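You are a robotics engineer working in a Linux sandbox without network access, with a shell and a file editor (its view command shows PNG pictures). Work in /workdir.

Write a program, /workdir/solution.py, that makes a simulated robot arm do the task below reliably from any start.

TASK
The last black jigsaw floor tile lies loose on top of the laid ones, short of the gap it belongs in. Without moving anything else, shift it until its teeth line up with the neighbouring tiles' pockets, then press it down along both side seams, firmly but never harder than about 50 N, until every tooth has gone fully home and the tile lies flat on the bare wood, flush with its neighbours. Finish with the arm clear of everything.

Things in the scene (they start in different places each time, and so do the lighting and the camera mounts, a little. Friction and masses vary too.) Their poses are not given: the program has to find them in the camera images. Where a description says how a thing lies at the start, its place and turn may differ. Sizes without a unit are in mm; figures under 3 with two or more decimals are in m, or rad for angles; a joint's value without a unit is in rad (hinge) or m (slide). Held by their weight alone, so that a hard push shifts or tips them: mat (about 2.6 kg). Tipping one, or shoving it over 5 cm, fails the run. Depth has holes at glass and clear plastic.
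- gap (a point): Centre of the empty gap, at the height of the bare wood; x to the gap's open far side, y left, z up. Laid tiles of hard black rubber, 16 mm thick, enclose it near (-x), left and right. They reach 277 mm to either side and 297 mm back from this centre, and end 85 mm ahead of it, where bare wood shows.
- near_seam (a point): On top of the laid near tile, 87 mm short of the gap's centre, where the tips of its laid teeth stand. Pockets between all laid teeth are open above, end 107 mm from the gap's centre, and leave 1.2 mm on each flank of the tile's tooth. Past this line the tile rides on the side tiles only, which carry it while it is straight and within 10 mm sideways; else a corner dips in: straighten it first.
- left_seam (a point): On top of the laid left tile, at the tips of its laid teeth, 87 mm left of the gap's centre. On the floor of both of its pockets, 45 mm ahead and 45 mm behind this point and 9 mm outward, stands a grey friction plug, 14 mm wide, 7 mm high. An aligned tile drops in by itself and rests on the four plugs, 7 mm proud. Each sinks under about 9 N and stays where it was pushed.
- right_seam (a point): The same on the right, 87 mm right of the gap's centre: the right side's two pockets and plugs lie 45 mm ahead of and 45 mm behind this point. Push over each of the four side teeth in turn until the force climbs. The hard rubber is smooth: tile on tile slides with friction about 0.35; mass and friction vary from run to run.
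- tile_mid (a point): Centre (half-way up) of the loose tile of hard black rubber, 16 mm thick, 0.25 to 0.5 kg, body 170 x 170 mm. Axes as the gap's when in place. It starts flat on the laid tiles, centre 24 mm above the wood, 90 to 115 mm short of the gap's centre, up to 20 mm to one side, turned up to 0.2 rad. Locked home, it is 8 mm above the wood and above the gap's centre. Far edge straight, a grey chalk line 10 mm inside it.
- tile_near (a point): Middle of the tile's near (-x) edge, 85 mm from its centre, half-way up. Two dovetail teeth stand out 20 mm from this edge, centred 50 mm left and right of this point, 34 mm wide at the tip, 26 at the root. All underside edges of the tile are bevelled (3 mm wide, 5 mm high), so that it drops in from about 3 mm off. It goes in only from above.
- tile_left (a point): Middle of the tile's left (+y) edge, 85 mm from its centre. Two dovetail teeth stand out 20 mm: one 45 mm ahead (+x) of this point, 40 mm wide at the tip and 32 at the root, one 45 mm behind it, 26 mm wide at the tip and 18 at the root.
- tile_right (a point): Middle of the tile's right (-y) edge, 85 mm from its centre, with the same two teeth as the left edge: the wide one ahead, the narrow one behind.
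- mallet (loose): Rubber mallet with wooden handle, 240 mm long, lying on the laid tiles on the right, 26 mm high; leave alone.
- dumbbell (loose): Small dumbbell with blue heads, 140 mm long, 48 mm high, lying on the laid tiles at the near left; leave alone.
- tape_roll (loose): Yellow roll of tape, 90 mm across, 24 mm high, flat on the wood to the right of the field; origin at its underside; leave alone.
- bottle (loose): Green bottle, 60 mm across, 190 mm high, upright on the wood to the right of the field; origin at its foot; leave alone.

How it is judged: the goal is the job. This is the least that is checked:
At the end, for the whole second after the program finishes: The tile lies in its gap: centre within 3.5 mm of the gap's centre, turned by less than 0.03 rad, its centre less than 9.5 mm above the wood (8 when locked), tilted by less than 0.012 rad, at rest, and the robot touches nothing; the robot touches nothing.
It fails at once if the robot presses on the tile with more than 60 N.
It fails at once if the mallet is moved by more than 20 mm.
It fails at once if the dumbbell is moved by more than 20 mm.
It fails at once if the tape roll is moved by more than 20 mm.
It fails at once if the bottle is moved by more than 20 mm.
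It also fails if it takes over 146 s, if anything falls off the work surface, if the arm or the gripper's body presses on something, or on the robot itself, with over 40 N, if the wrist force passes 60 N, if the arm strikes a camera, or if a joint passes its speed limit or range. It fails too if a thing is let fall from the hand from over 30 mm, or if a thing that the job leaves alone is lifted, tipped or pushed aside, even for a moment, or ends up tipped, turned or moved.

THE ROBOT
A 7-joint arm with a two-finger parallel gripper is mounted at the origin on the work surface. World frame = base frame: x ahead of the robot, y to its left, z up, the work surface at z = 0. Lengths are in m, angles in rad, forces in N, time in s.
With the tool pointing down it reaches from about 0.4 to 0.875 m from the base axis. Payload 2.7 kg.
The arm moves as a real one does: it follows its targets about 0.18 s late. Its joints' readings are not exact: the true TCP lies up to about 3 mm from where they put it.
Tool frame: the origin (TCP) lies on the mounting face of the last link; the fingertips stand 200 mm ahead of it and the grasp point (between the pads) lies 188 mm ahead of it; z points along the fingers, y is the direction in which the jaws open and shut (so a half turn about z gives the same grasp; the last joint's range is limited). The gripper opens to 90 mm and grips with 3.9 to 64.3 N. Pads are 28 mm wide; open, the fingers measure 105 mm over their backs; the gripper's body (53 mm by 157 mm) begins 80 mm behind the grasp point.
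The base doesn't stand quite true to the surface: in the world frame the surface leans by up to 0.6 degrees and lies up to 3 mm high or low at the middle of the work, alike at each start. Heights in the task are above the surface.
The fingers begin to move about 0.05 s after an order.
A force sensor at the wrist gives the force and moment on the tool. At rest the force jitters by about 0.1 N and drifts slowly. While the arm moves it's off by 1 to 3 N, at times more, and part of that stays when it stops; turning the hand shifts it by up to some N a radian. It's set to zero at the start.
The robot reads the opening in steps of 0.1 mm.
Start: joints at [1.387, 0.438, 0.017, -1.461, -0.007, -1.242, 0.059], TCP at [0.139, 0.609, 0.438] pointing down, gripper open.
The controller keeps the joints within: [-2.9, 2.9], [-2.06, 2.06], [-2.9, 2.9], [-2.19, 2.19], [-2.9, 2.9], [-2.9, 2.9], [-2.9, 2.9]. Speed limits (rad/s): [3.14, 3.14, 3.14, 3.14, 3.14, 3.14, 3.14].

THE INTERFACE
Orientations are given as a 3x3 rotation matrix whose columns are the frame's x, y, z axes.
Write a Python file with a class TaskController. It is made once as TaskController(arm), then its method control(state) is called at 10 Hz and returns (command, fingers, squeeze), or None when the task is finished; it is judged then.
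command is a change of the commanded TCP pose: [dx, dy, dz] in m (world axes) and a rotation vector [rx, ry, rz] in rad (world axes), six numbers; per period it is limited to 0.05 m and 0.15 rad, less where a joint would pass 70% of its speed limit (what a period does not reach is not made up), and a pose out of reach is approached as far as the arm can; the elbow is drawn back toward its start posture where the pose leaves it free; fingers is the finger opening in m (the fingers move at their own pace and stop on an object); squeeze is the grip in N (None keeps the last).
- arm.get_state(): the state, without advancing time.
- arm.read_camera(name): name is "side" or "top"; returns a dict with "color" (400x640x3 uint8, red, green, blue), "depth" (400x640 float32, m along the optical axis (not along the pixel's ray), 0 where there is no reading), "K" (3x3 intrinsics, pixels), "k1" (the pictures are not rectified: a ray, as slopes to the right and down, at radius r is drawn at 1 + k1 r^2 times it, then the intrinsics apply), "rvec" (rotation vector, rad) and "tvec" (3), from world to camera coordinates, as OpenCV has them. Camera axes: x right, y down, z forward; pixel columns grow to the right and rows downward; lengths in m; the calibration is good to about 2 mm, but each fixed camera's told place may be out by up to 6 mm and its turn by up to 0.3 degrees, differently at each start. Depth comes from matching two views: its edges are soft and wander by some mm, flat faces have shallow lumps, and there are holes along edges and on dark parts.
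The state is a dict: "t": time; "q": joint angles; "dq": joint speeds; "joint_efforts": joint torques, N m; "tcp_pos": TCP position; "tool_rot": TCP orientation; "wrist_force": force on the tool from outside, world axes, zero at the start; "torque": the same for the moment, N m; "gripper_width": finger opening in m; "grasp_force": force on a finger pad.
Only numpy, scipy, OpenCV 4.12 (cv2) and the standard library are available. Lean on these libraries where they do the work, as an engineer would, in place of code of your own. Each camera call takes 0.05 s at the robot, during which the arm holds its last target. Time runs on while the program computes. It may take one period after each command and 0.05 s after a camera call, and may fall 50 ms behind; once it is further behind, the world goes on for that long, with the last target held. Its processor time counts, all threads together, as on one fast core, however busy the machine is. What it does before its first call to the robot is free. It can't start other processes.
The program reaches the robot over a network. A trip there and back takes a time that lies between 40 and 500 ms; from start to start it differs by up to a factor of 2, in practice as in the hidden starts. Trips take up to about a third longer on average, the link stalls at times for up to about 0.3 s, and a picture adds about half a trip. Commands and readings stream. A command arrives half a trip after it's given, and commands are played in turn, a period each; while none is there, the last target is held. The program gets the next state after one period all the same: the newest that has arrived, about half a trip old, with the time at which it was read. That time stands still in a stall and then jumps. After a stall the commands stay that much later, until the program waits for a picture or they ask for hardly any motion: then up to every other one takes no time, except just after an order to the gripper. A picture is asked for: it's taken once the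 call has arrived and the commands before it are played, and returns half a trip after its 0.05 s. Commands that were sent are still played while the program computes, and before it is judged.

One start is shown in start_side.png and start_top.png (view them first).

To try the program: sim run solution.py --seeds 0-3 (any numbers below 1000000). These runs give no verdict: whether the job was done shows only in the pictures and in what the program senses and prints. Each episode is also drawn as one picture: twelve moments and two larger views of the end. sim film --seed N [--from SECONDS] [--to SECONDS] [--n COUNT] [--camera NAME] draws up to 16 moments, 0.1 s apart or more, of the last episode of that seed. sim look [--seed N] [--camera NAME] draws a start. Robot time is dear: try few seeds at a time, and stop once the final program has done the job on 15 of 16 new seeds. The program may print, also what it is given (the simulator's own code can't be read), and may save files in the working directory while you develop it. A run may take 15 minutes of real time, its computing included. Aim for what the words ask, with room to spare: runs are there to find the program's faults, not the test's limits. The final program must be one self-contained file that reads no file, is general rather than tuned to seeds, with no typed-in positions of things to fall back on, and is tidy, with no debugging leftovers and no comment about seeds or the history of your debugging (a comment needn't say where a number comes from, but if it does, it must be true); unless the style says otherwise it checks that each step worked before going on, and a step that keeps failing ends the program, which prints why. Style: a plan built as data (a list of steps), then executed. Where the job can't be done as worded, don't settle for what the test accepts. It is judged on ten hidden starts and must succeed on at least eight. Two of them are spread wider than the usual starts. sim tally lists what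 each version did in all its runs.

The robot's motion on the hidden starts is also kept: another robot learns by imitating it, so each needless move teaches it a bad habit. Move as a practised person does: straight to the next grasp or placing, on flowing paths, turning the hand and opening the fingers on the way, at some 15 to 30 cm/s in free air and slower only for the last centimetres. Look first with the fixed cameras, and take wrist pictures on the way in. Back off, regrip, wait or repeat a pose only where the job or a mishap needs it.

View /workdir/start_side.png

View /workdir/start_top.png

```bash
cd /workdir; ls -la; sim --help; sim run --help; sim look --help; sim film --help; nproc; python3 -c "import matplotlib; print(matplotlib.__version__)"
```

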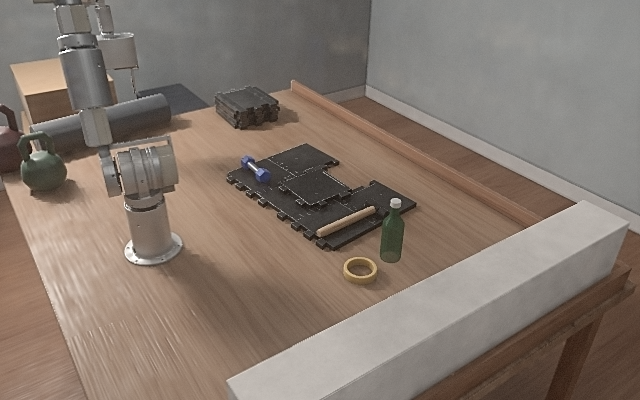

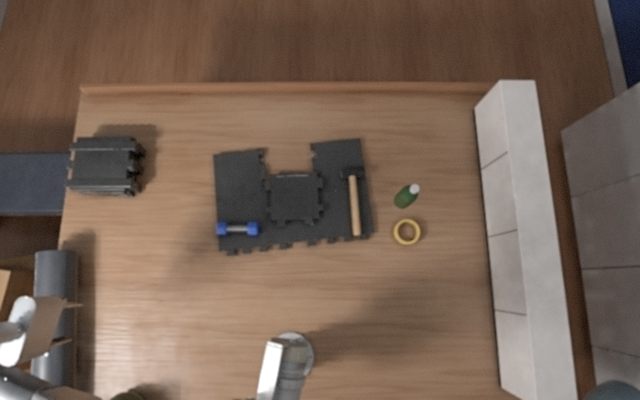

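```text
total 664
drwxr-xr-x  3 agent agent   4096 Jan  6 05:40 .
drwxr-xr-x 23 root  root    4096 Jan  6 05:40 ..
drwxr-xr-x  2 agent agent   4096 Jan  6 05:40 pics
-rw-r--r--  1 agent agent 353719 Jan  1  1970 start_side.png
-rw-r--r--  1 agent agent 307368 Jan  1  1970 start_top.png
usage: sim [-h] {run,look,film,tally} ...

positional arguments:
  {run,look,film,tally}

options:
  -h, --help            show this help message and exit
usage: sim run [-h] [--seeds SEEDS] [--film] program

positional arguments:
  program

options:
  -h, --help     show this help message and exit
  --seeds SEEDS
  --film
usage: sim look [-h] [--seed SEED] [--camera CAMERA]

options:
  -h, --help       show this help message and exit
  --seed SEED
  --camera CAMERA
usage: sim film [-h] [--seed SEED] [--from START] [--to STOP] [--n N]
                [--camera CAMERA]

options:
  -h, --help       show this help message and exit
  --seed SEED
  --from START
  --to STOP
  --n N
  --camera CAMERA
4
Traceback (most recent call last):
  File "<string>", line 1, in <module>
    import matplotlib; print(matplotlib.__version__)
    ^^^^^^^^^^^^^^^^^
ModuleNotFoundError: No module named 'matplotlib'
```

```bash
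cd /workdir; mkdir -p data; cat > grab.py <<'E'
import numpy as np, pickle, os, time
class TaskController:
    def __init__(s, arm): s.arm=arm
    def control(s, st):
        d={'state':st}
        for n in ('top','side'):
            d[n]=[s.arm.read_camera(n) for _ in range(3)]
        d['state2']=s.arm.get_state()
        i=len(os.listdir('data'))
        tag='%d'%(abs(hash(tuple(np.round(d['top'][0]['tvec'],6))))%100000)
        pickle.dump(d,open('data/g%s.pkl'%tag,'wb'))
        print(tag,st,d['state2']['t'])
        for n in ('top','side'): print({k:v for k,v in d[n][0].items() if k not in('color','depth')})
        return None
E
time sim run grab.py --seeds 0-3; ls data pics; sim tally
```

```text
seed 0: ran (5.68 s)
  peaks (forces smoothed over 0.04 s; joint_speed as a share of its limit): {'wrist_N': 0.02, 'joint_speed': 0.0}
  printed:
    2587 {'t': 0.0, 'q': array([ 1.38710326,  0.43928982,  0.01656952, -1.46225314, -0.00726937,
           -1.24180125,  0.0585057 ]), 'dq': array([-2.62107266e-03, -8.78769518e-04, -2.13087692e-03,  4.40070763e-05,
            7.60263332e-04,  3.32036985e-03,  3.10428504e-04]), 'joint_efforts': array([-1.59975934e-01, -2.85979743e+01, -1.11411988e+00,  1.13612174e+01,
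           -5.60204606e-01, -2.48344167e-02,  1.03292223e-02]), 'tcp_pos': array([0.13927705, 0.60920799, 0.43730392]), 'tool_rot': array([[ 2.22951688e-01,  9.74829392e-01, -4.48673600e-04],
           [ 9.74828018e-01, -2.22952128e-01, -1.63852741e-03],
           [-1.69731742e-03, -7.20671441e-05, -9.99998557e-01]]), 'wrist_force': array([0., 0., 0.]), 'torque': array([-0.00138404, -0.00089525, -0.00208182]), 'grasp_force': 0.0, 'gripper_width': 0.089562} 4.1833
    {'K': array([[360.42724265,   0.        , 317.81996287],
           [  0.        , 360.42724265, 203.60336477],
           [  0.        ,   0.        ,   1.        ]]), 'k1': -0.03364438777471182, 'rvec': array([ 2.11138363, -2.12752064,  0.20119133]), 'tvec': array([-0.0890709 ,  0.50910528,  1.18548001])}
    {'K': array([[539.62774908,   0.        , 316.41300881],
           [  0.        , 539.62774908, 196.4912984 ],
           [  0.        ,   0.        ,   1.        ]]), 'k1': 0.036523470141548615, 'rvec': array([ 2.04813117, -0.62043811,  0.34868168]), 'tvec': array([-0.47465508,  0.14604345,  1.54628416])}
seed 1: ran (5.67 s)
  peaks (forces smoothed over 0.04 s; joint_speed as a share of its limit): {'wrist_N': 0.02, 'joint_speed': 0.0}
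  printed:
    65910 {'t': 0.0, 'q': array([ 1.38710696,  0.43929322,  0.01656436, -1.46225683, -0.00726833,
           -1.24179146,  0.05849838]), 'dq': array([-2.26094529e-03,  3.58250796e-05,  2.56768416e-03,  2.17450298e-03,
            1.06939910e-03,  1.45102761e-03,  1.01598368e-03]), 'joint_efforts': array([-1.58461819e-01, -2.85867079e+01, -1.10870369e+00,  1.13746289e+01,
           -5.50168590e-01, -2.05073084e-02,  1.01528199e-02]), 'tcp_pos': array([0.13927721, 0.60920849, 0.43730046]), 'tool_rot': array([[ 2.22945811e-01,  9.74830737e-01, -4.47109429e-04],
           [ 9.74829367e-01, -2.22946248e-01, -1.63607538e-03],
           [-1.69457794e-03, -7.10992500e-05, -9.99998562e-01]]), 'wrist_force': array([0., 0., 0.]), 'torque': array([ 0.00205436, -0.00470029,  0.00139063]), 'grasp_force': 0.0, 'gripper_width': 0.089562} 4.075
    {'K': array([[360.42724265,   0.        , 317.81996287],
           [  0.        , 360.42724265, 203.60336477],
           [  0.        ,   0.        ,   1.        ]]), 'k1': -0.03364438777471182, 'rvec': array([ 2.06816998, -2.15532524,  0.20062641]), 'tvec': array([-0.05672786,  0.50720246,  1.20615701])}
    {'K': array([[539.62774908,   0.        , 316.41300881],
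           [  0.        , 539.62774908, 196.4912984 ],
           [  0.        ,   0.        ,   1.        ]]), 'k1': 0.036523470141548615, 'rvec': array([ 2.0430323 , -0.66014824,  0.32585521]), 'tvec': array([-0.46162818,  0.16699318,  1.54508908])}
seed 2: ran (6.05 s)
  peaks (forces smoothed over 0.04 s; joint_speed as a share of its limit): {'wrist_N': 0.02, 'joint_speed': 0.0}
  printed:
    96992 {'t': 0.0, 'q': array([ 1.38711194,  0.43929334,  0.01656674, -1.46225349, -0.00727235,
           -1.24178849,  0.05850085]), 'dq': array([ 0.00137683,  0.00101842,  0.00138457, -0.00175139,  0.00076538,
            0.00019444,  0.00025472]), 'joint_efforts': array([-1.60179185e-01, -2.85970492e+01, -1.12554230e+00,  1.13610945e+01,
           -5.57118040e-01, -2.40697784e-02, -1.85723058e-03]), 'tcp_pos': array([0.1392738 , 0.60921088, 0.43730182]), 'tool_rot': array([[ 2.22940012e-01,  9.74832065e-01, -4.43304838e-04],
           [ 9.74830704e-01, -2.22940442e-01, -1.63042770e-03],
           [-1.68822378e-03, -6.86595952e-05, -9.99998573e-01]]), 'wrist_force': array([0., 0., 0.]), 'torque': array([ 0.00051738,  0.00269923, -0.0014701 ]), 'grasp_force': 0.0, 'gripper_width': 0.089562} 4.4833
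    {'K': array([[360.42724265,   0.        , 317.81996287],
           [  0.        , 360.42724265, 203.60336477],
           [  0.        ,   0.        ,   1.        ]]), 'k1': -0.03364438777471182, 'rvec': array([ 2.14508652, -2.10989305,  0.22957155]), 'tvec': array([-0.09908346,  0.51024577,  1.20922314])}
    {'K': array([[539.62774908,   0.        , 316.41300881],
           [  0.        , 539.62774908, 196.4912984 ],
           [  0.        ,   0.        ,   1.        ]]), 'k1': 0.036523470141548615, 'rvec': array([ 2.0624552 , -0.64006105,  0.35612928]), 'tvec': array([-0.48285152,  0.15815393,  1.55055734])}
seed 3: ran (6.17 s)
  peaks (forces smoothed over 0.04 s; joint_speed as a share of its limit): {'wrist_N': 0.02, 'joint_speed': 0.0}
  printed:
    27431 {'t': 0.0, 'q': array([ 1.38710835,  0.43929268,  0.01656304, -1.46225391, -0.00726334,
           -1.24179341,  0.05850201]), 'dq': array([ 9.13290271e-05,  1.50446655e-03, -5.77298256e-04, -1.17799352e-03,
           -4.27753778e-04, -1.91676538e-03, -6.64387494e-05]), 'joint_efforts': array([-1.48740796e-01, -2.85922380e+01, -1.11966020e+00,  1.13508054e+01,
           -5.57410948e-01, -1.75304449e-02,  1.25041774e-02]), 'tcp_pos': array([0.13927643, 0.60920892, 0.43730184]), 'tool_rot': array([[ 2.22950748e-01,  9.74829606e-01, -4.50943383e-04],
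           [ 9.74828239e-01, -2.22951192e-01, -1.63391278e-03],
           [-1.69332492e-03, -7.53102668e-05, -9.99998563e-01]]), 'wrist_force': array([0., 0., 0.]), 'torque': array([-0.00136727, -0.00190075, -0.00290658]), 'grasp_force': 0.0, 'gripper_width': 0.089562} 4.6167
    {'K': array([[360.42724265,   0.        , 317.81996287],
           [  0.        , 360.42724265, 203.60336477],
           [  0.        ,   0.        ,   1.        ]]), 'k1': -0.03364438777471182, 'rvec': array([ 2.15210666, -2.10484519,  0.16554735]), 'tvec': array([-0.07802769,  0.48884269,  1.22433596])}
    {'K': array([[539.62774908,   0.        , 316.41300881],
           [  0.        , 539.62774908, 196.4912984 ],
           [  0.        ,   0.        ,   1.        ]]), 'k1': 0.036523470141548615, 'rvec': array([ 2.04720594, -0.63355647,  0.361038  ]), 'tvec': array([-0.46591026,  0.15073345,  1.53322162])}
4 run
data:
g2587.pkl
g27431.pkl
g65910.pkl
g96992.pkl

pics:
version 1, grab.py: 4 runs, on seeds 0-3; peak wrist force 0 N, highest fall 0 mm, largest shift of a thing to be left alone 0 mm
The program as it stands hasn't run.

real	0m7.561s
user	0m0.024s
sys	0m0.004s
```

```bash
cd /workdir; cat > viz.py <<'E'
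import numpy as np, cv2, pickle, sys, glob
def proj(c,P):
    R=cv2.Rodrigues(c['rvec'])[0]; X=P@R.T+c['tvec']; xy=X[...,:2]/X[...,2:]
    xy=xy*(1+c['k1']*(xy**2).sum(-1,keepdims=True)); K=c['K']
    return xy*[K[0,0],K[1,1]]+K[:2,2]
def cloud(c,depth=None):
    d=c['depth'] if depth is None else depth
    v,u=np.indices(d.shape); uv=np.stack([u,v],-1).reshape(-1,1,2).astype(float)
    xy=cv2.undistortPoints(uv,c['K'],np.array([c['k1'],0,0,0])).reshape(*d.shape,2)
    X=np.dstack([xy,np.ones(d.shape)])*d[...,None]
    R=cv2.Rodrigues(c['rvec'])[0]
    return (X-c['tvec'])@R
if __name__=='__main__':
  for f in sys.argv[1:]:
    d=pickle.load(open(f,'rb')); rows=[]
    for n in('top','side'):
        c=d[n][0]
        u,v=proj(c,np.array([.55,0,0.])).astype(int)
        sl=np.s_[v-65:v+65,u-105:u+105]
        col=(255*(c['color'][sl][...,::-1]/255.)**.6).astype(np.uint8)
        z=cloud(c)[...,2][sl]; zz=cv2.applyColorMap(np.clip((z+.015)/.06*255,0,255).astype(np.uint8),cv2.COLORMAP_TURBO); zz[c['depth'][sl]==0]=0
        rows.append(np.hstack([cv2.resize(col,None,fx=4,fy=4,interpolation=cv2.INTER_CUBIC),cv2.resize(zz,None,fx=4,fy=4,interpolation=0)]))
        print(n,-cv2.Rodrigues(c['rvec'])[0].T@c['tvec'], np.std(d[n][0]['color'][sl].astype(float)-d[n][1]['color'][sl]), np.median(abs(d[n][0]['depth'][sl]-d[n][1]['depth'][sl])))
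    cv2.imwrite(f.replace('.pkl','.png'),np.vstack(rows))
E
python3 viz.py data/*.pkl
```

View /workdir/data/g2587.png

View /workdir/data/g65910.png

```text
top [ 0.27297175 -0.09529137  1.26051206] 2.383967563787 0.0026607513
side [-0.29581698 -1.29650409  0.93230376] 3.125998000275864 0.0051115155
top [ 0.28006037 -0.08469206  1.28780724] 2.4311202064518227 0.0027503371
side [-0.31626655 -1.27265357  0.93321478] 3.0964824782553184 0.005129218
top [ 0.25557067 -0.0848197   1.28170838] 2.2194639436940458 0.002728045
side [-0.29617849 -1.28224419  0.94679233] 3.8856717057491172 0.005312264
top [ 0.26702649 -0.0678898   1.28704185] 2.5645272853371357 0.0027691126
side [-0.2997969  -1.27841691  0.96858574] 2.7752266152232634 0.0049913526
```

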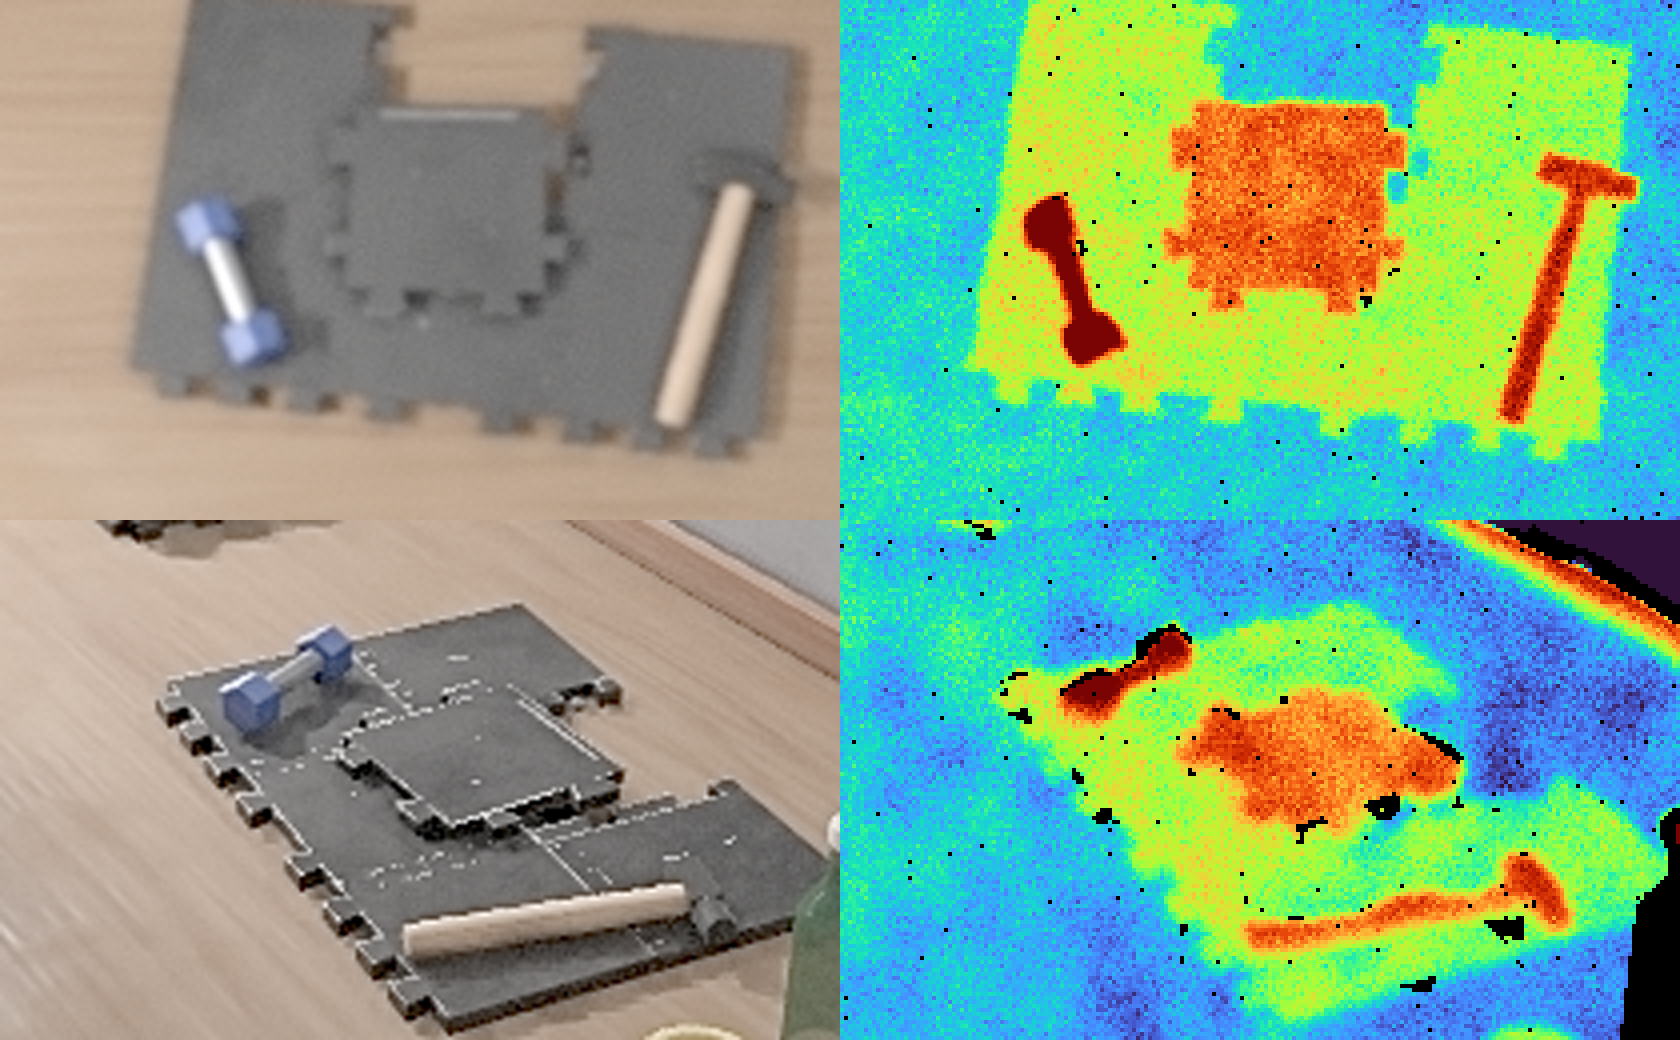

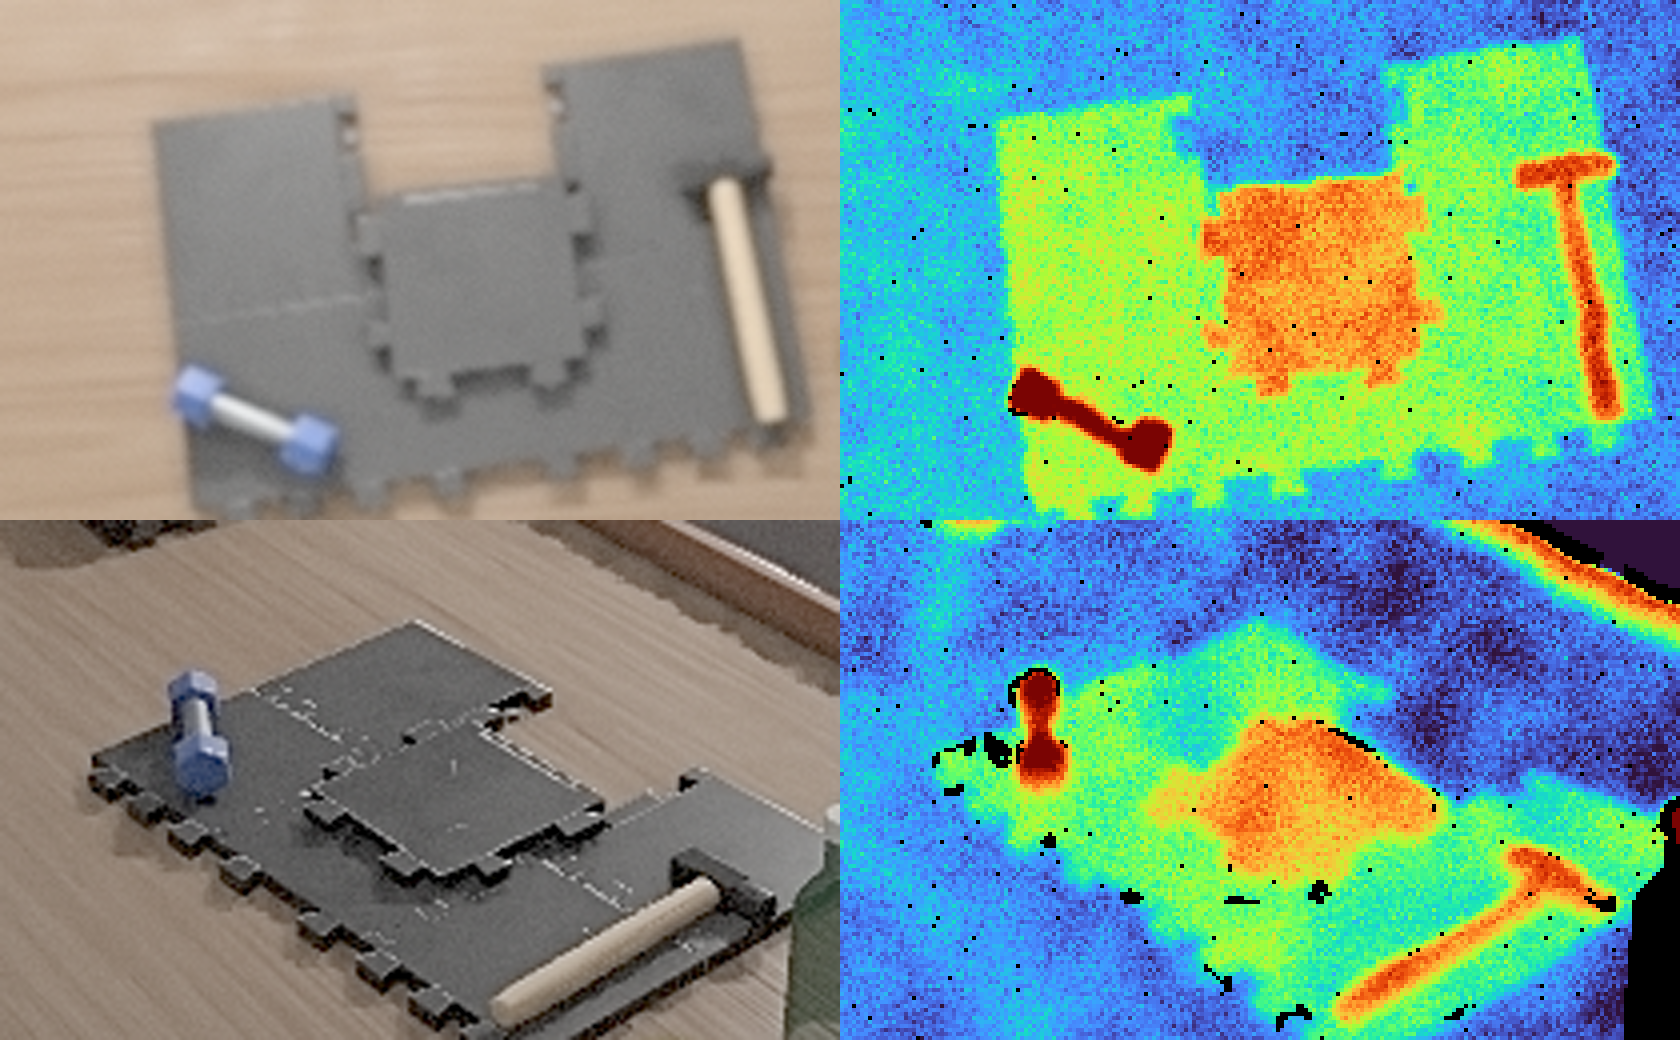

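```bash
cd /workdir; cat > perc.py <<'E'
import numpy as np, cv2
from scipy import ndimage, optimize
THICK=0.016
def rot2(a):
    c,s=np.cos(a),np.sin(a); return np.array([[c,-s],[s,c]])
def to_local(pose,p): return (p-pose[:2])@rot2(pose[2])
def to_world(pose,p): return np.asarray(p)@rot2(pose[2]).T+pose[:2]
def outline(half,reach,slack):
    left=[(half*0+85,half)]
    for x,tip,root in((45,40,32),(-45,26,18)):
        left+=[(x+root/2+slack,half),(x+tip/2+slack,reach),(x-tip/2-slack,reach),(x-root/2-slack,half)]
    left+=[(-half,half),(-half,63+slack),(-reach,67+slack),(-reach,33-slack),(-half,37-slack)]
    return left+[(x,-y) for x,y in left[::-1]]
TILE=np.array(outline(85,105,0))/1000
MAT=np.array(outline(87,107,1.2)+[(85,-277),(-277,-277),(-277,277),(85,277)])/1000
class Shape:
    def __init__(s,poly,half,step=0.001):
        s.half,s.step=half,step
        g=np.arange(-half,half+step/2,step); P=np.stack(np.meshgrid(g,g,indexing='ij'),-1)
        d=np.full(P.shape[:2],np.inf); ins=np.zeros(d.shape,bool)
        for a,b in zip(poly,np.roll(poly,-1,0)):
            t=np.clip((P-a)@(b-a)/((b-a)@(b-a)),0,1); d=np.minimum(d,np.linalg.norm(P-a-t[...,None]*(b-a),axis=-1))
            if a[1]!=b[1]: ins^=((a[1]>P[...,1])!=(b[1]>P[...,1]))&(P[...,0]<a[0]+(P[...,1]-a[1])*(b[0]-a[0])/(b[1]-a[1]))
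        s.f=np.where(ins,d,-d)
    def __call__(s,p): return ndimage.map_coordinates(s.f,np.moveaxis((p+s.half)/s.step,-1,0),order=1,mode='nearest')
tile=Shape(TILE,.15); mat=Shape(MAT,.33)
class View:
    def __init__(s,c):
        s.c=c; s.R=cv2.Rodrigues(c['rvec'])[0]; s.eye=-s.R.T@c['tvec']
        v,u=np.indices(c['depth'].shape); xy=(np.stack([u,v],-1)-c['K'][:2,2])/c['K'][0,0]
        r=xy
        for _ in range(3): r=xy/(1+c['k1']*(r**2).sum(-1,keepdims=True))
        s.ray=np.dstack([r,np.ones(u.shape)])@s.R
        s.P=s.eye+s.ray*c['depth'][...,None]; s.ok=c['depth']>0
    def proj(s,P):
        c=s.c; X=(P-s.eye)@s.R.T; xy=X[...,:2]/X[...,2:]
        return xy*(1+c['k1']*(xy**2).sum(-1,keepdims=True))*c['K'][0,0]+c['K'][:2,2]
    def hit(s,ray,plane,h):
        n=np.array([-plane[0],-plane[1],1]); t=(plane[2]+h-s.eye@n)/(ray@n)
        return (s.eye+ray*t[...,None])[...,:2]
def fitplane(P):
    A=np.c_[P[:,:2],np.ones(len(P))]; k=abs(P[:,2]-np.median(P[:,2]))<.015
    for tol in(.008,.006,.006,.006):
        pl=np.linalg.lstsq(A[k],P[k,2],rcond=None)[0]; k=abs(A@pl-P[:,2])<tol
    return pl
def coarse(v):
    P=v.P; col=v.c['color'].astype(np.float32)
    near=v.ok&(P[...,0]>.2)&(P[...,0]<1.0)&(abs(P[...,1])<.5)&(abs(P[...,2])<.06)
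    warm=(col[...,0]-col[...,2])/(col.sum(-1)+1)
    pl=fitplane(P[near&(warm>.07)])
    h=P[...,2]-P[...,:2]@pl[:2]-pl[2]
    hs=cv2.medianBlur(np.where(v.ok,h,THICK).astype(np.float32),5)
    def big(m):
        n,l,st,_=cv2.connectedComponentsWithStats(m.astype(np.uint8)); return l==1+np.argmax(st[1:,4])
    reg=(P[...,0]>.2)&(P[...,0]<1.0)&(abs(P[...,1])<.5)|~v.ok
    m=big(cv2.morphologyEx((reg&(hs>.008)&(hs<.06)&(warm<.06)).astype(np.uint8),cv2.MORPH_OPEN,np.ones((3,3))))
    pts=v.hit(v.ray[m],pl,THICK); (cx,cy),(w,l),a=cv2.minAreaRect(pts.astype(np.float32))
    a=(np.radians(a)+np.pi/4)%(np.pi/2)-np.pi/4
    gap=np.r_[np.array([cx,cy])+rot2(a)@[.106,0],a]
    t=big(cv2.morphologyEx((m&(hs>.024)).astype(np.uint8),cv2.MORPH_OPEN,np.ones((15,15))))
    pts=v.hit(v.ray[t],pl,2*THICK); c,(w,l),b=cv2.minAreaRect(pts.astype(np.float32))
    b=(np.radians(b)-a+np.pi/4)%(np.pi/2)-np.pi/4+a
    return pl,h,warm,gap,np.r_[c,b]
from scipy.special import ndtr
def fit_depth(v,pl,h,gap,tp):
    top=v.hit(v.ray,pl,2*THICK); 
    for it in range(2):
        sel=v.ok&(abs(tile(to_local(tp,top)))<.014)
        ray=v.ray[sel]; hh=h[sel]
        lv=[v.hit(ray,pl,z) for z in(.032,.026,.020,.016,.008)]
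        m1=ndtr(mat(to_local(gap,lv[3]))/.003); m2=np.maximum(m1,ndtr(mat(to_local(gap,lv[4]))/.003)); base=THICK*(m1+m2)/2
        def res(x):
            s=[tile(to_local(x[:3],p)) for p in lv[:3]]
            s0=s[0]; s1=np.maximum(s0,s[1]); s2=np.maximum(s1,s[2])
            f=lambda s:ndtr((s+x[3])/x[4])
            cov=.2*f(s0)+.4*f(s1)+.4*f(s2)
            return (base+x[5])*(1-cov)+cov*(2*THICK+x[6])-hh
        r=optimize.least_squares(res,np.r_[tp,0,.003,0,0],loss='soft_l1',f_scale=.003,x_scale=[1,1,10,1,1,1,1]); tp=r.x[:3]
    return r.x,r.fun.std()
def fit_mat(v,pl,img,gap,tp,depth):
    top=v.hit(v.ray,pl,THICK); t2=v.hit(v.ray,pl,2*THICK)
    for it in range(2):
        L=to_local(gap,top)
        sel=v.ok&(abs(mat(L))<.012)&(L[...,0]>-.26)&(tile(to_local(tp,t2))<-.015)&~((abs(L[...,1])<.112)&(abs(L[...,1])>.08)&(abs(abs(L[...,0])-.045)<.025))
        ray=v.ray[sel]; hh=img[sel]; lv=[v.hit(ray,pl,z) for z in(.016,.008,0)]
        lo,hi=np.percentile(hh,[20,80])
        def res(x):
            s=[mat(to_local(x[:3],p)*(1+x[7])) for p in lv]
            f=lambda s:ndtr((s+x[3])/x[4])
            cov=.25*f(s[0])+.5*f(np.maximum(s[0],s[1]))+.25*f(np.maximum(s[0],s[2])) if depth else f(np.maximum(s[0],s[2]))
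            return (x[5]*(1-cov)+cov*x[6]-hh)/(hi-lo)
        r=optimize.least_squares(res,np.r_[gap,0,.003,lo,hi,0],loss='cauchy',f_scale=.15,x_scale='jac'); gap=r.x[:3]
    return r.x,r.fun.std()
def fit_chalk(v,pl,tp):
    g=v.c['color'].astype(float).mean(-1); top=v.hit(v.ray,pl,2*THICK); L=to_local(tp,top)
    sel=(L[...,0]>.06)&(L[...,0]<.080)&(abs(L[...,1])<.078); p=top[sel]; gg=g[sel]
    def res(x):
        l=to_local(x[:3],p); return x[3]+x[7]*l[:,1]+x[4]*np.exp(-.5*((l[:,0]-.075)/x[5])**2)*ndtr((x[6]-abs(l[:,1]))/x[5])-gg
    r=optimize.least_squares(res,np.r_[tp,np.median(gg),30,.003,.06,0],loss='soft_l1',f_scale=3,x_scale='jac')
    return r.x,r.fun.std()
if __name__=='__main__':
    import pickle,glob,sys
    np.set_printoptions(precision=2,suppress=True,linewidth=150)
    for f in sorted(glob.glob('data/g*.pkl')):
        d=pickle.load(open(f,'rb')); print(f)
        for c in d['top']:
            v=View(c); pl,h,warm,gap,tp=coarse(v)
            col=c['color'].astype(float)
            md,e1=fit_mat(v,pl,h,gap,tp,1); mc,e2=fit_mat(v,pl,-(col[...,0]-col[...,2]),md[:3],tp,0); mg,e5=fit_mat(v,pl,-col[...,0],md[:3],tp,0); mw,e6=fit_mat(v,pl,-warm,md[:3],tp,0)
            td,e3=fit_depth(v,pl,h,mc[:3],tp); ch,e4=fit_chalk(v,pl,td[:3])
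            print(' plane',pl*1e3,'coarse',gap*1e3,tp*1e3)
            for n,m,e in(('md',md,e1),('mc',mc,e2),('mg',mg,e5),('mw',mw,e6)): print('  ',n,m[[0,1,2,3,4,7]]*1e3,round(e,3))
            print('   td',td*1e3,round(e3*1e3,2)); print('   ch',ch[[0,1,2,5,6]]*1e3,ch[3:5],round(e4,2))
E
python3 perc.py
```

```text
data/g2587.pkl
 plane [-4.97  5.59  4.12] coarse [ 693.14  -51.86 -115.11] [599.49 -20.25  -9.04]
   md [ 695.65  -48.8  -116.38   -0.34    3.47    3.92] 0.359
   mc [ 690.86  -51.22 -118.53    2.3     8.79    5.18] 0.131
   mg [ 687.38  -56.62 -114.75   15.19   10.34    7.1 ] 0.251
   mw [ 691.06  -48.93 -119.15   -2.93    7.22    4.36] 0.168
   td [603.02 -22.08 -30.99   0.42   3.47  -0.45  -0.54] 3.39
   ch [602.07 -22.04 -13.14   3.75  60.43] [68.75 38.35] 2.4
 plane [-4.83  5.72  4.03] coarse [ 692.79  -52.62 -118.4 ] [599.51 -19.44  -6.85]
   md [ 695.97  -48.03 -117.45   -1.15    3.58    4.07] 0.362
   mc [ 690.8   -51.26 -118.56    2.18    8.64    5.09] 0.129
   mg [ 687.24  -56.55 -114.72   14.14    9.62    7.24] 0.253
   mw [ 691.08  -49.01 -119.2    -3.04    7.09    3.97] 0.168
   td [602.75 -22.23 -26.26   0.21   3.15   0.25  -0.56] 3.3
   ch [602.09 -22.05 -14.6    3.75  60.66] [68.5 39.1] 2.43
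 plane [-5.08  5.77  4.23] coarse [ 693.03  -52.04 -116.3 ] [599.45 -19.47  -7.37]
   md [ 693.45  -49.28 -116.7     0.47    3.21    7.19] 0.359
   mc [ 690.78  -51.22 -118.35    2.33    8.8     5.42] 0.13
   mg [ 687.21  -56.62 -114.7    15.55   10.4     7.61] 0.245
   mw [ 691.    -48.89 -118.82   -2.95    7.24    4.58] 0.17
   td [602.82 -21.15 -21.3    0.62   3.5   -0.33  -0.72] 3.56
   ch [602.11 -21.99 -13.98   3.83  60.57] [68.43 38.81] 2.37
data/g27431.pkl
 plane [-5.52  1.5   4.81] coarse [685.43  29.85  18.91] [570.85  20.2  -82.69]
   md [688.55  24.1   25.16  -0.4    3.78   6.78] 0.563
   mc [683.47  20.41  21.35   2.22  10.64  -0.84] 0.537
   mg [678.91  14.03  28.69 147.19  38.19   8.64] 0.236
   mw [684.39  23.69  14.5   -8.2   11.72   0.18] 0.508
   td [ 575.18   19.63 -107.11   -0.09    3.42   -0.15   -0.32] 3.64
   ch [ 574.2    18.17 -113.85    3.9    61.11] [68.13 28.39] 3.2
 plane [-5.06  1.6   4.63] coarse [685.37  31.44  18.95] [572.31  19.59 -53.26]
   md [688.13  23.08  19.59  -1.16   3.15  -1.06] 0.595
   mc [683.44  20.43  21.17   2.08  10.38  -0.87] 0.53
   mg [679.11  14.09  28.94 194.2   44.3    7.96] 0.229
   mw [684.2   23.71  14.25  -7.01  10.86   0.52] 0.498
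   td [ 574.85   19.6  -106.04   -0.5     3.66   -0.07   -0.24] 3.74
   ch [ 574.17   18.34 -113.38    3.94   61.03] [67.9  28.65] 3.27
 plane [-5.66  1.58  4.89] coarse [685.47  28.13  18.95] [570.81  19.5  -53.2 ]
   md [687.7   23.83  18.92  -0.6    3.92   5.91] 0.565
   mc [683.56  20.45  21.38   2.1   10.53  -1.05] 0.545
   mg [679.07  14.06  28.19  40.25  19.24   8.8 ] 0.232
   mw [684.14  23.68  15.02  -6.46  10.34   0.75] 0.51
   td [ 574.92   19.35 -101.58   -0.06    3.62   -0.48    0.01] 3.76
   ch [ 574.45   18.63 -113.7     3.83   61.03] [68.22 28.87] 3.25
data/g65910.pkl
 plane [-6.51  9.71  1.1 ] coarse [638.35 -31.39  99.13] [530.43 -52.02  37.05]
   md [639.65 -37.61 104.61  -0.18   3.74  -1.82] 0.504
   mc [639.32 -37.81 107.15  -0.24   8.59   0.19] 0.341
   mg [636.48 -39.09 113.64  -0.67   7.68 -13.48] 0.24
   mw [640.76 -36.87 103.66  -5.23  10.29   6.74] 0.47
   td [534.83 -51.05  69.14   0.07   3.51   0.41  -0.25] 3.64
   ch [534.72 -51.13  74.54   4.21  60.03] [89.17 34.09] 4.92
 plane [-6.26  9.88  0.95] coarse [638.41 -33.11  98.5 ] [529.78 -52.59   1.59]
   md [640.23 -37.38  97.09  -0.63   4.14  -2.84] 0.5
   mc [639.18 -37.85 107.12  -0.08   8.65   0.63] 0.346
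   mg [636.31 -39.1  113.93  -0.47   7.81 -13.19] 0.241
   mw [640.62 -36.93 103.6   -5.03  10.44   7.1 ] 0.476
   td [535.22 -51.33  73.15   0.52   3.42  -0.34  -0.45] 3.6
   ch [534.77 -50.67  72.01   4.5   59.98] [88.41 34.64] 4.93
 plane [-6.32 10.03  1.12] coarse [638.5  -33.03  99.24] [530.3  -53.08  37.16]
   md [640.15 -37.44 104.29   0.11   3.64  -1.42] 0.455
   mc [639.19 -37.85 107.14  -0.22   8.7    0.48] 0.335
   mg [636.36 -39.17 113.84  -0.72   7.88 -13.36] 0.238
   mw [640.62 -36.88 103.7   -5.22  10.56   7.14] 0.463
   td [534.92 -51.93  67.37   0.26   3.6    0.02  -0.28] 3.47
   ch [534.66 -50.39  73.61   4.27  59.62] [88.91 34.55] 4.77
data/g96992.pkl
 plane [-1.7   4.76  4.86] coarse [674.16 -38.02 -98.06] [ 569.14  -18.85 -232.9 ]
   md [ 675.22  -41.86 -101.56   -0.19    3.74    2.46] 0.544
   mc [670.55 -43.77 -97.28   2.17   9.4    1.54] 0.594
   mg [665.35 -49.87 -93.33  13.75   9.09   6.87] 0.255
   mw [ 671.48  -41.24 -100.37   -4.58    8.84    1.62] 0.558
   td [ 575.78  -21.87 -269.97    0.56    3.51   -0.09    0.09] 3.31
   ch [ 575.26  -23.85 -270.76    3.62   60.52] [61.08 32.3 ] 3.04
 plane [-1.33  4.82  4.69] coarse [674.16 -38.08 -98.48] [ 570.17  -19.05 -254.91]
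   md [674.77 -41.54 -98.85  -0.13   3.67   1.26] 0.532
   mc [670.53 -43.81 -97.42   1.97   9.17   1.04] 0.592
   mg [665.19 -49.91 -93.38  15.46  10.06   7.06] 0.246
   mw [ 671.44  -41.29 -100.64   -4.76    8.8     1.06] 0.562
   td [ 576.37  -21.28 -278.19    0.16    3.5     0.18   -0.21] 3.55
   ch [ 575.43  -23.38 -274.75    3.71   60.5 ] [60.63 32.42] 3.19
 plane [-1.74  4.58  4.96] coarse [674.24 -37.92 -97.24] [ 570.65  -19.14 -247.41]
   md [675.27 -40.98 -96.3   -1.54   3.41  -1.36] 0.527
   mc [670.49 -43.78 -97.29   2.01   9.2    1.34] 0.583
   mg [665.36 -49.83 -93.63  15.57  10.19   7.08] 0.243
   mw [ 671.37  -41.22 -100.52   -4.56    8.68    1.5 ] 0.55
   td [ 576.45  -21.8  -274.46    0.46    3.52    0.4    -0.13] 3.25
   ch [ 575.52  -22.99 -272.59    3.76   60.38] [60.89 31.95] 3.13
```

```bash
cd /workdir; cat > rect.py <<'E'
from perc import *
import pickle,glob
rows=[]
for f in sorted(glob.glob('data/g*.pkl')):
    d=pickle.load(open(f,'rb')); c=dict(d['top'][0]); v=View(c); pl,h,warm,gap,tp=coarse(v)
    md,_=fit_mat(v,pl,h,gap,tp,1)
    xs=np.arange(.12,-.32,-.001); ys=np.arange(.31,-.31,-.001)
    L=np.stack(np.meshgrid(xs,ys,indexing='ij'),-1); W=to_world(md[:3],L); P=np.dstack([W,W@pl[:2]+pl[2]+THICK]); uv=v.proj(P).astype(np.float32)
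    col=cv2.remap(c['color'][...,::-1].copy(),uv[...,0],uv[...,1],cv2.INTER_CUBIC); col=cv2.convertScaleAbs(col,alpha=1.5)
    hh=cv2.remap(h.astype(np.float32),uv[...,0],uv[...,1],cv2.INTER_LINEAR); hh=cv2.applyColorMap(np.clip((hh+.01)/.05*255,0,255).astype(np.uint8),cv2.COLORMAP_TURBO)
    ww=cv2.remap(warm,uv[...,0],uv[...,1],cv2.INTER_LINEAR); ww=cv2.applyColorMap(np.clip(ww/.25*255,0,255).astype(np.uint8),cv2.COLORMAP_TURBO)
    e=abs(mat(L))<.0005
    for im in(col,hh,ww): im[e]=(0,0,255)
    rows.append(np.hstack([col,hh,ww]))
cv2.imwrite('r.png',np.vstack(rows[:3]))
E
python3 rect.py
```

View /workdir/r.png

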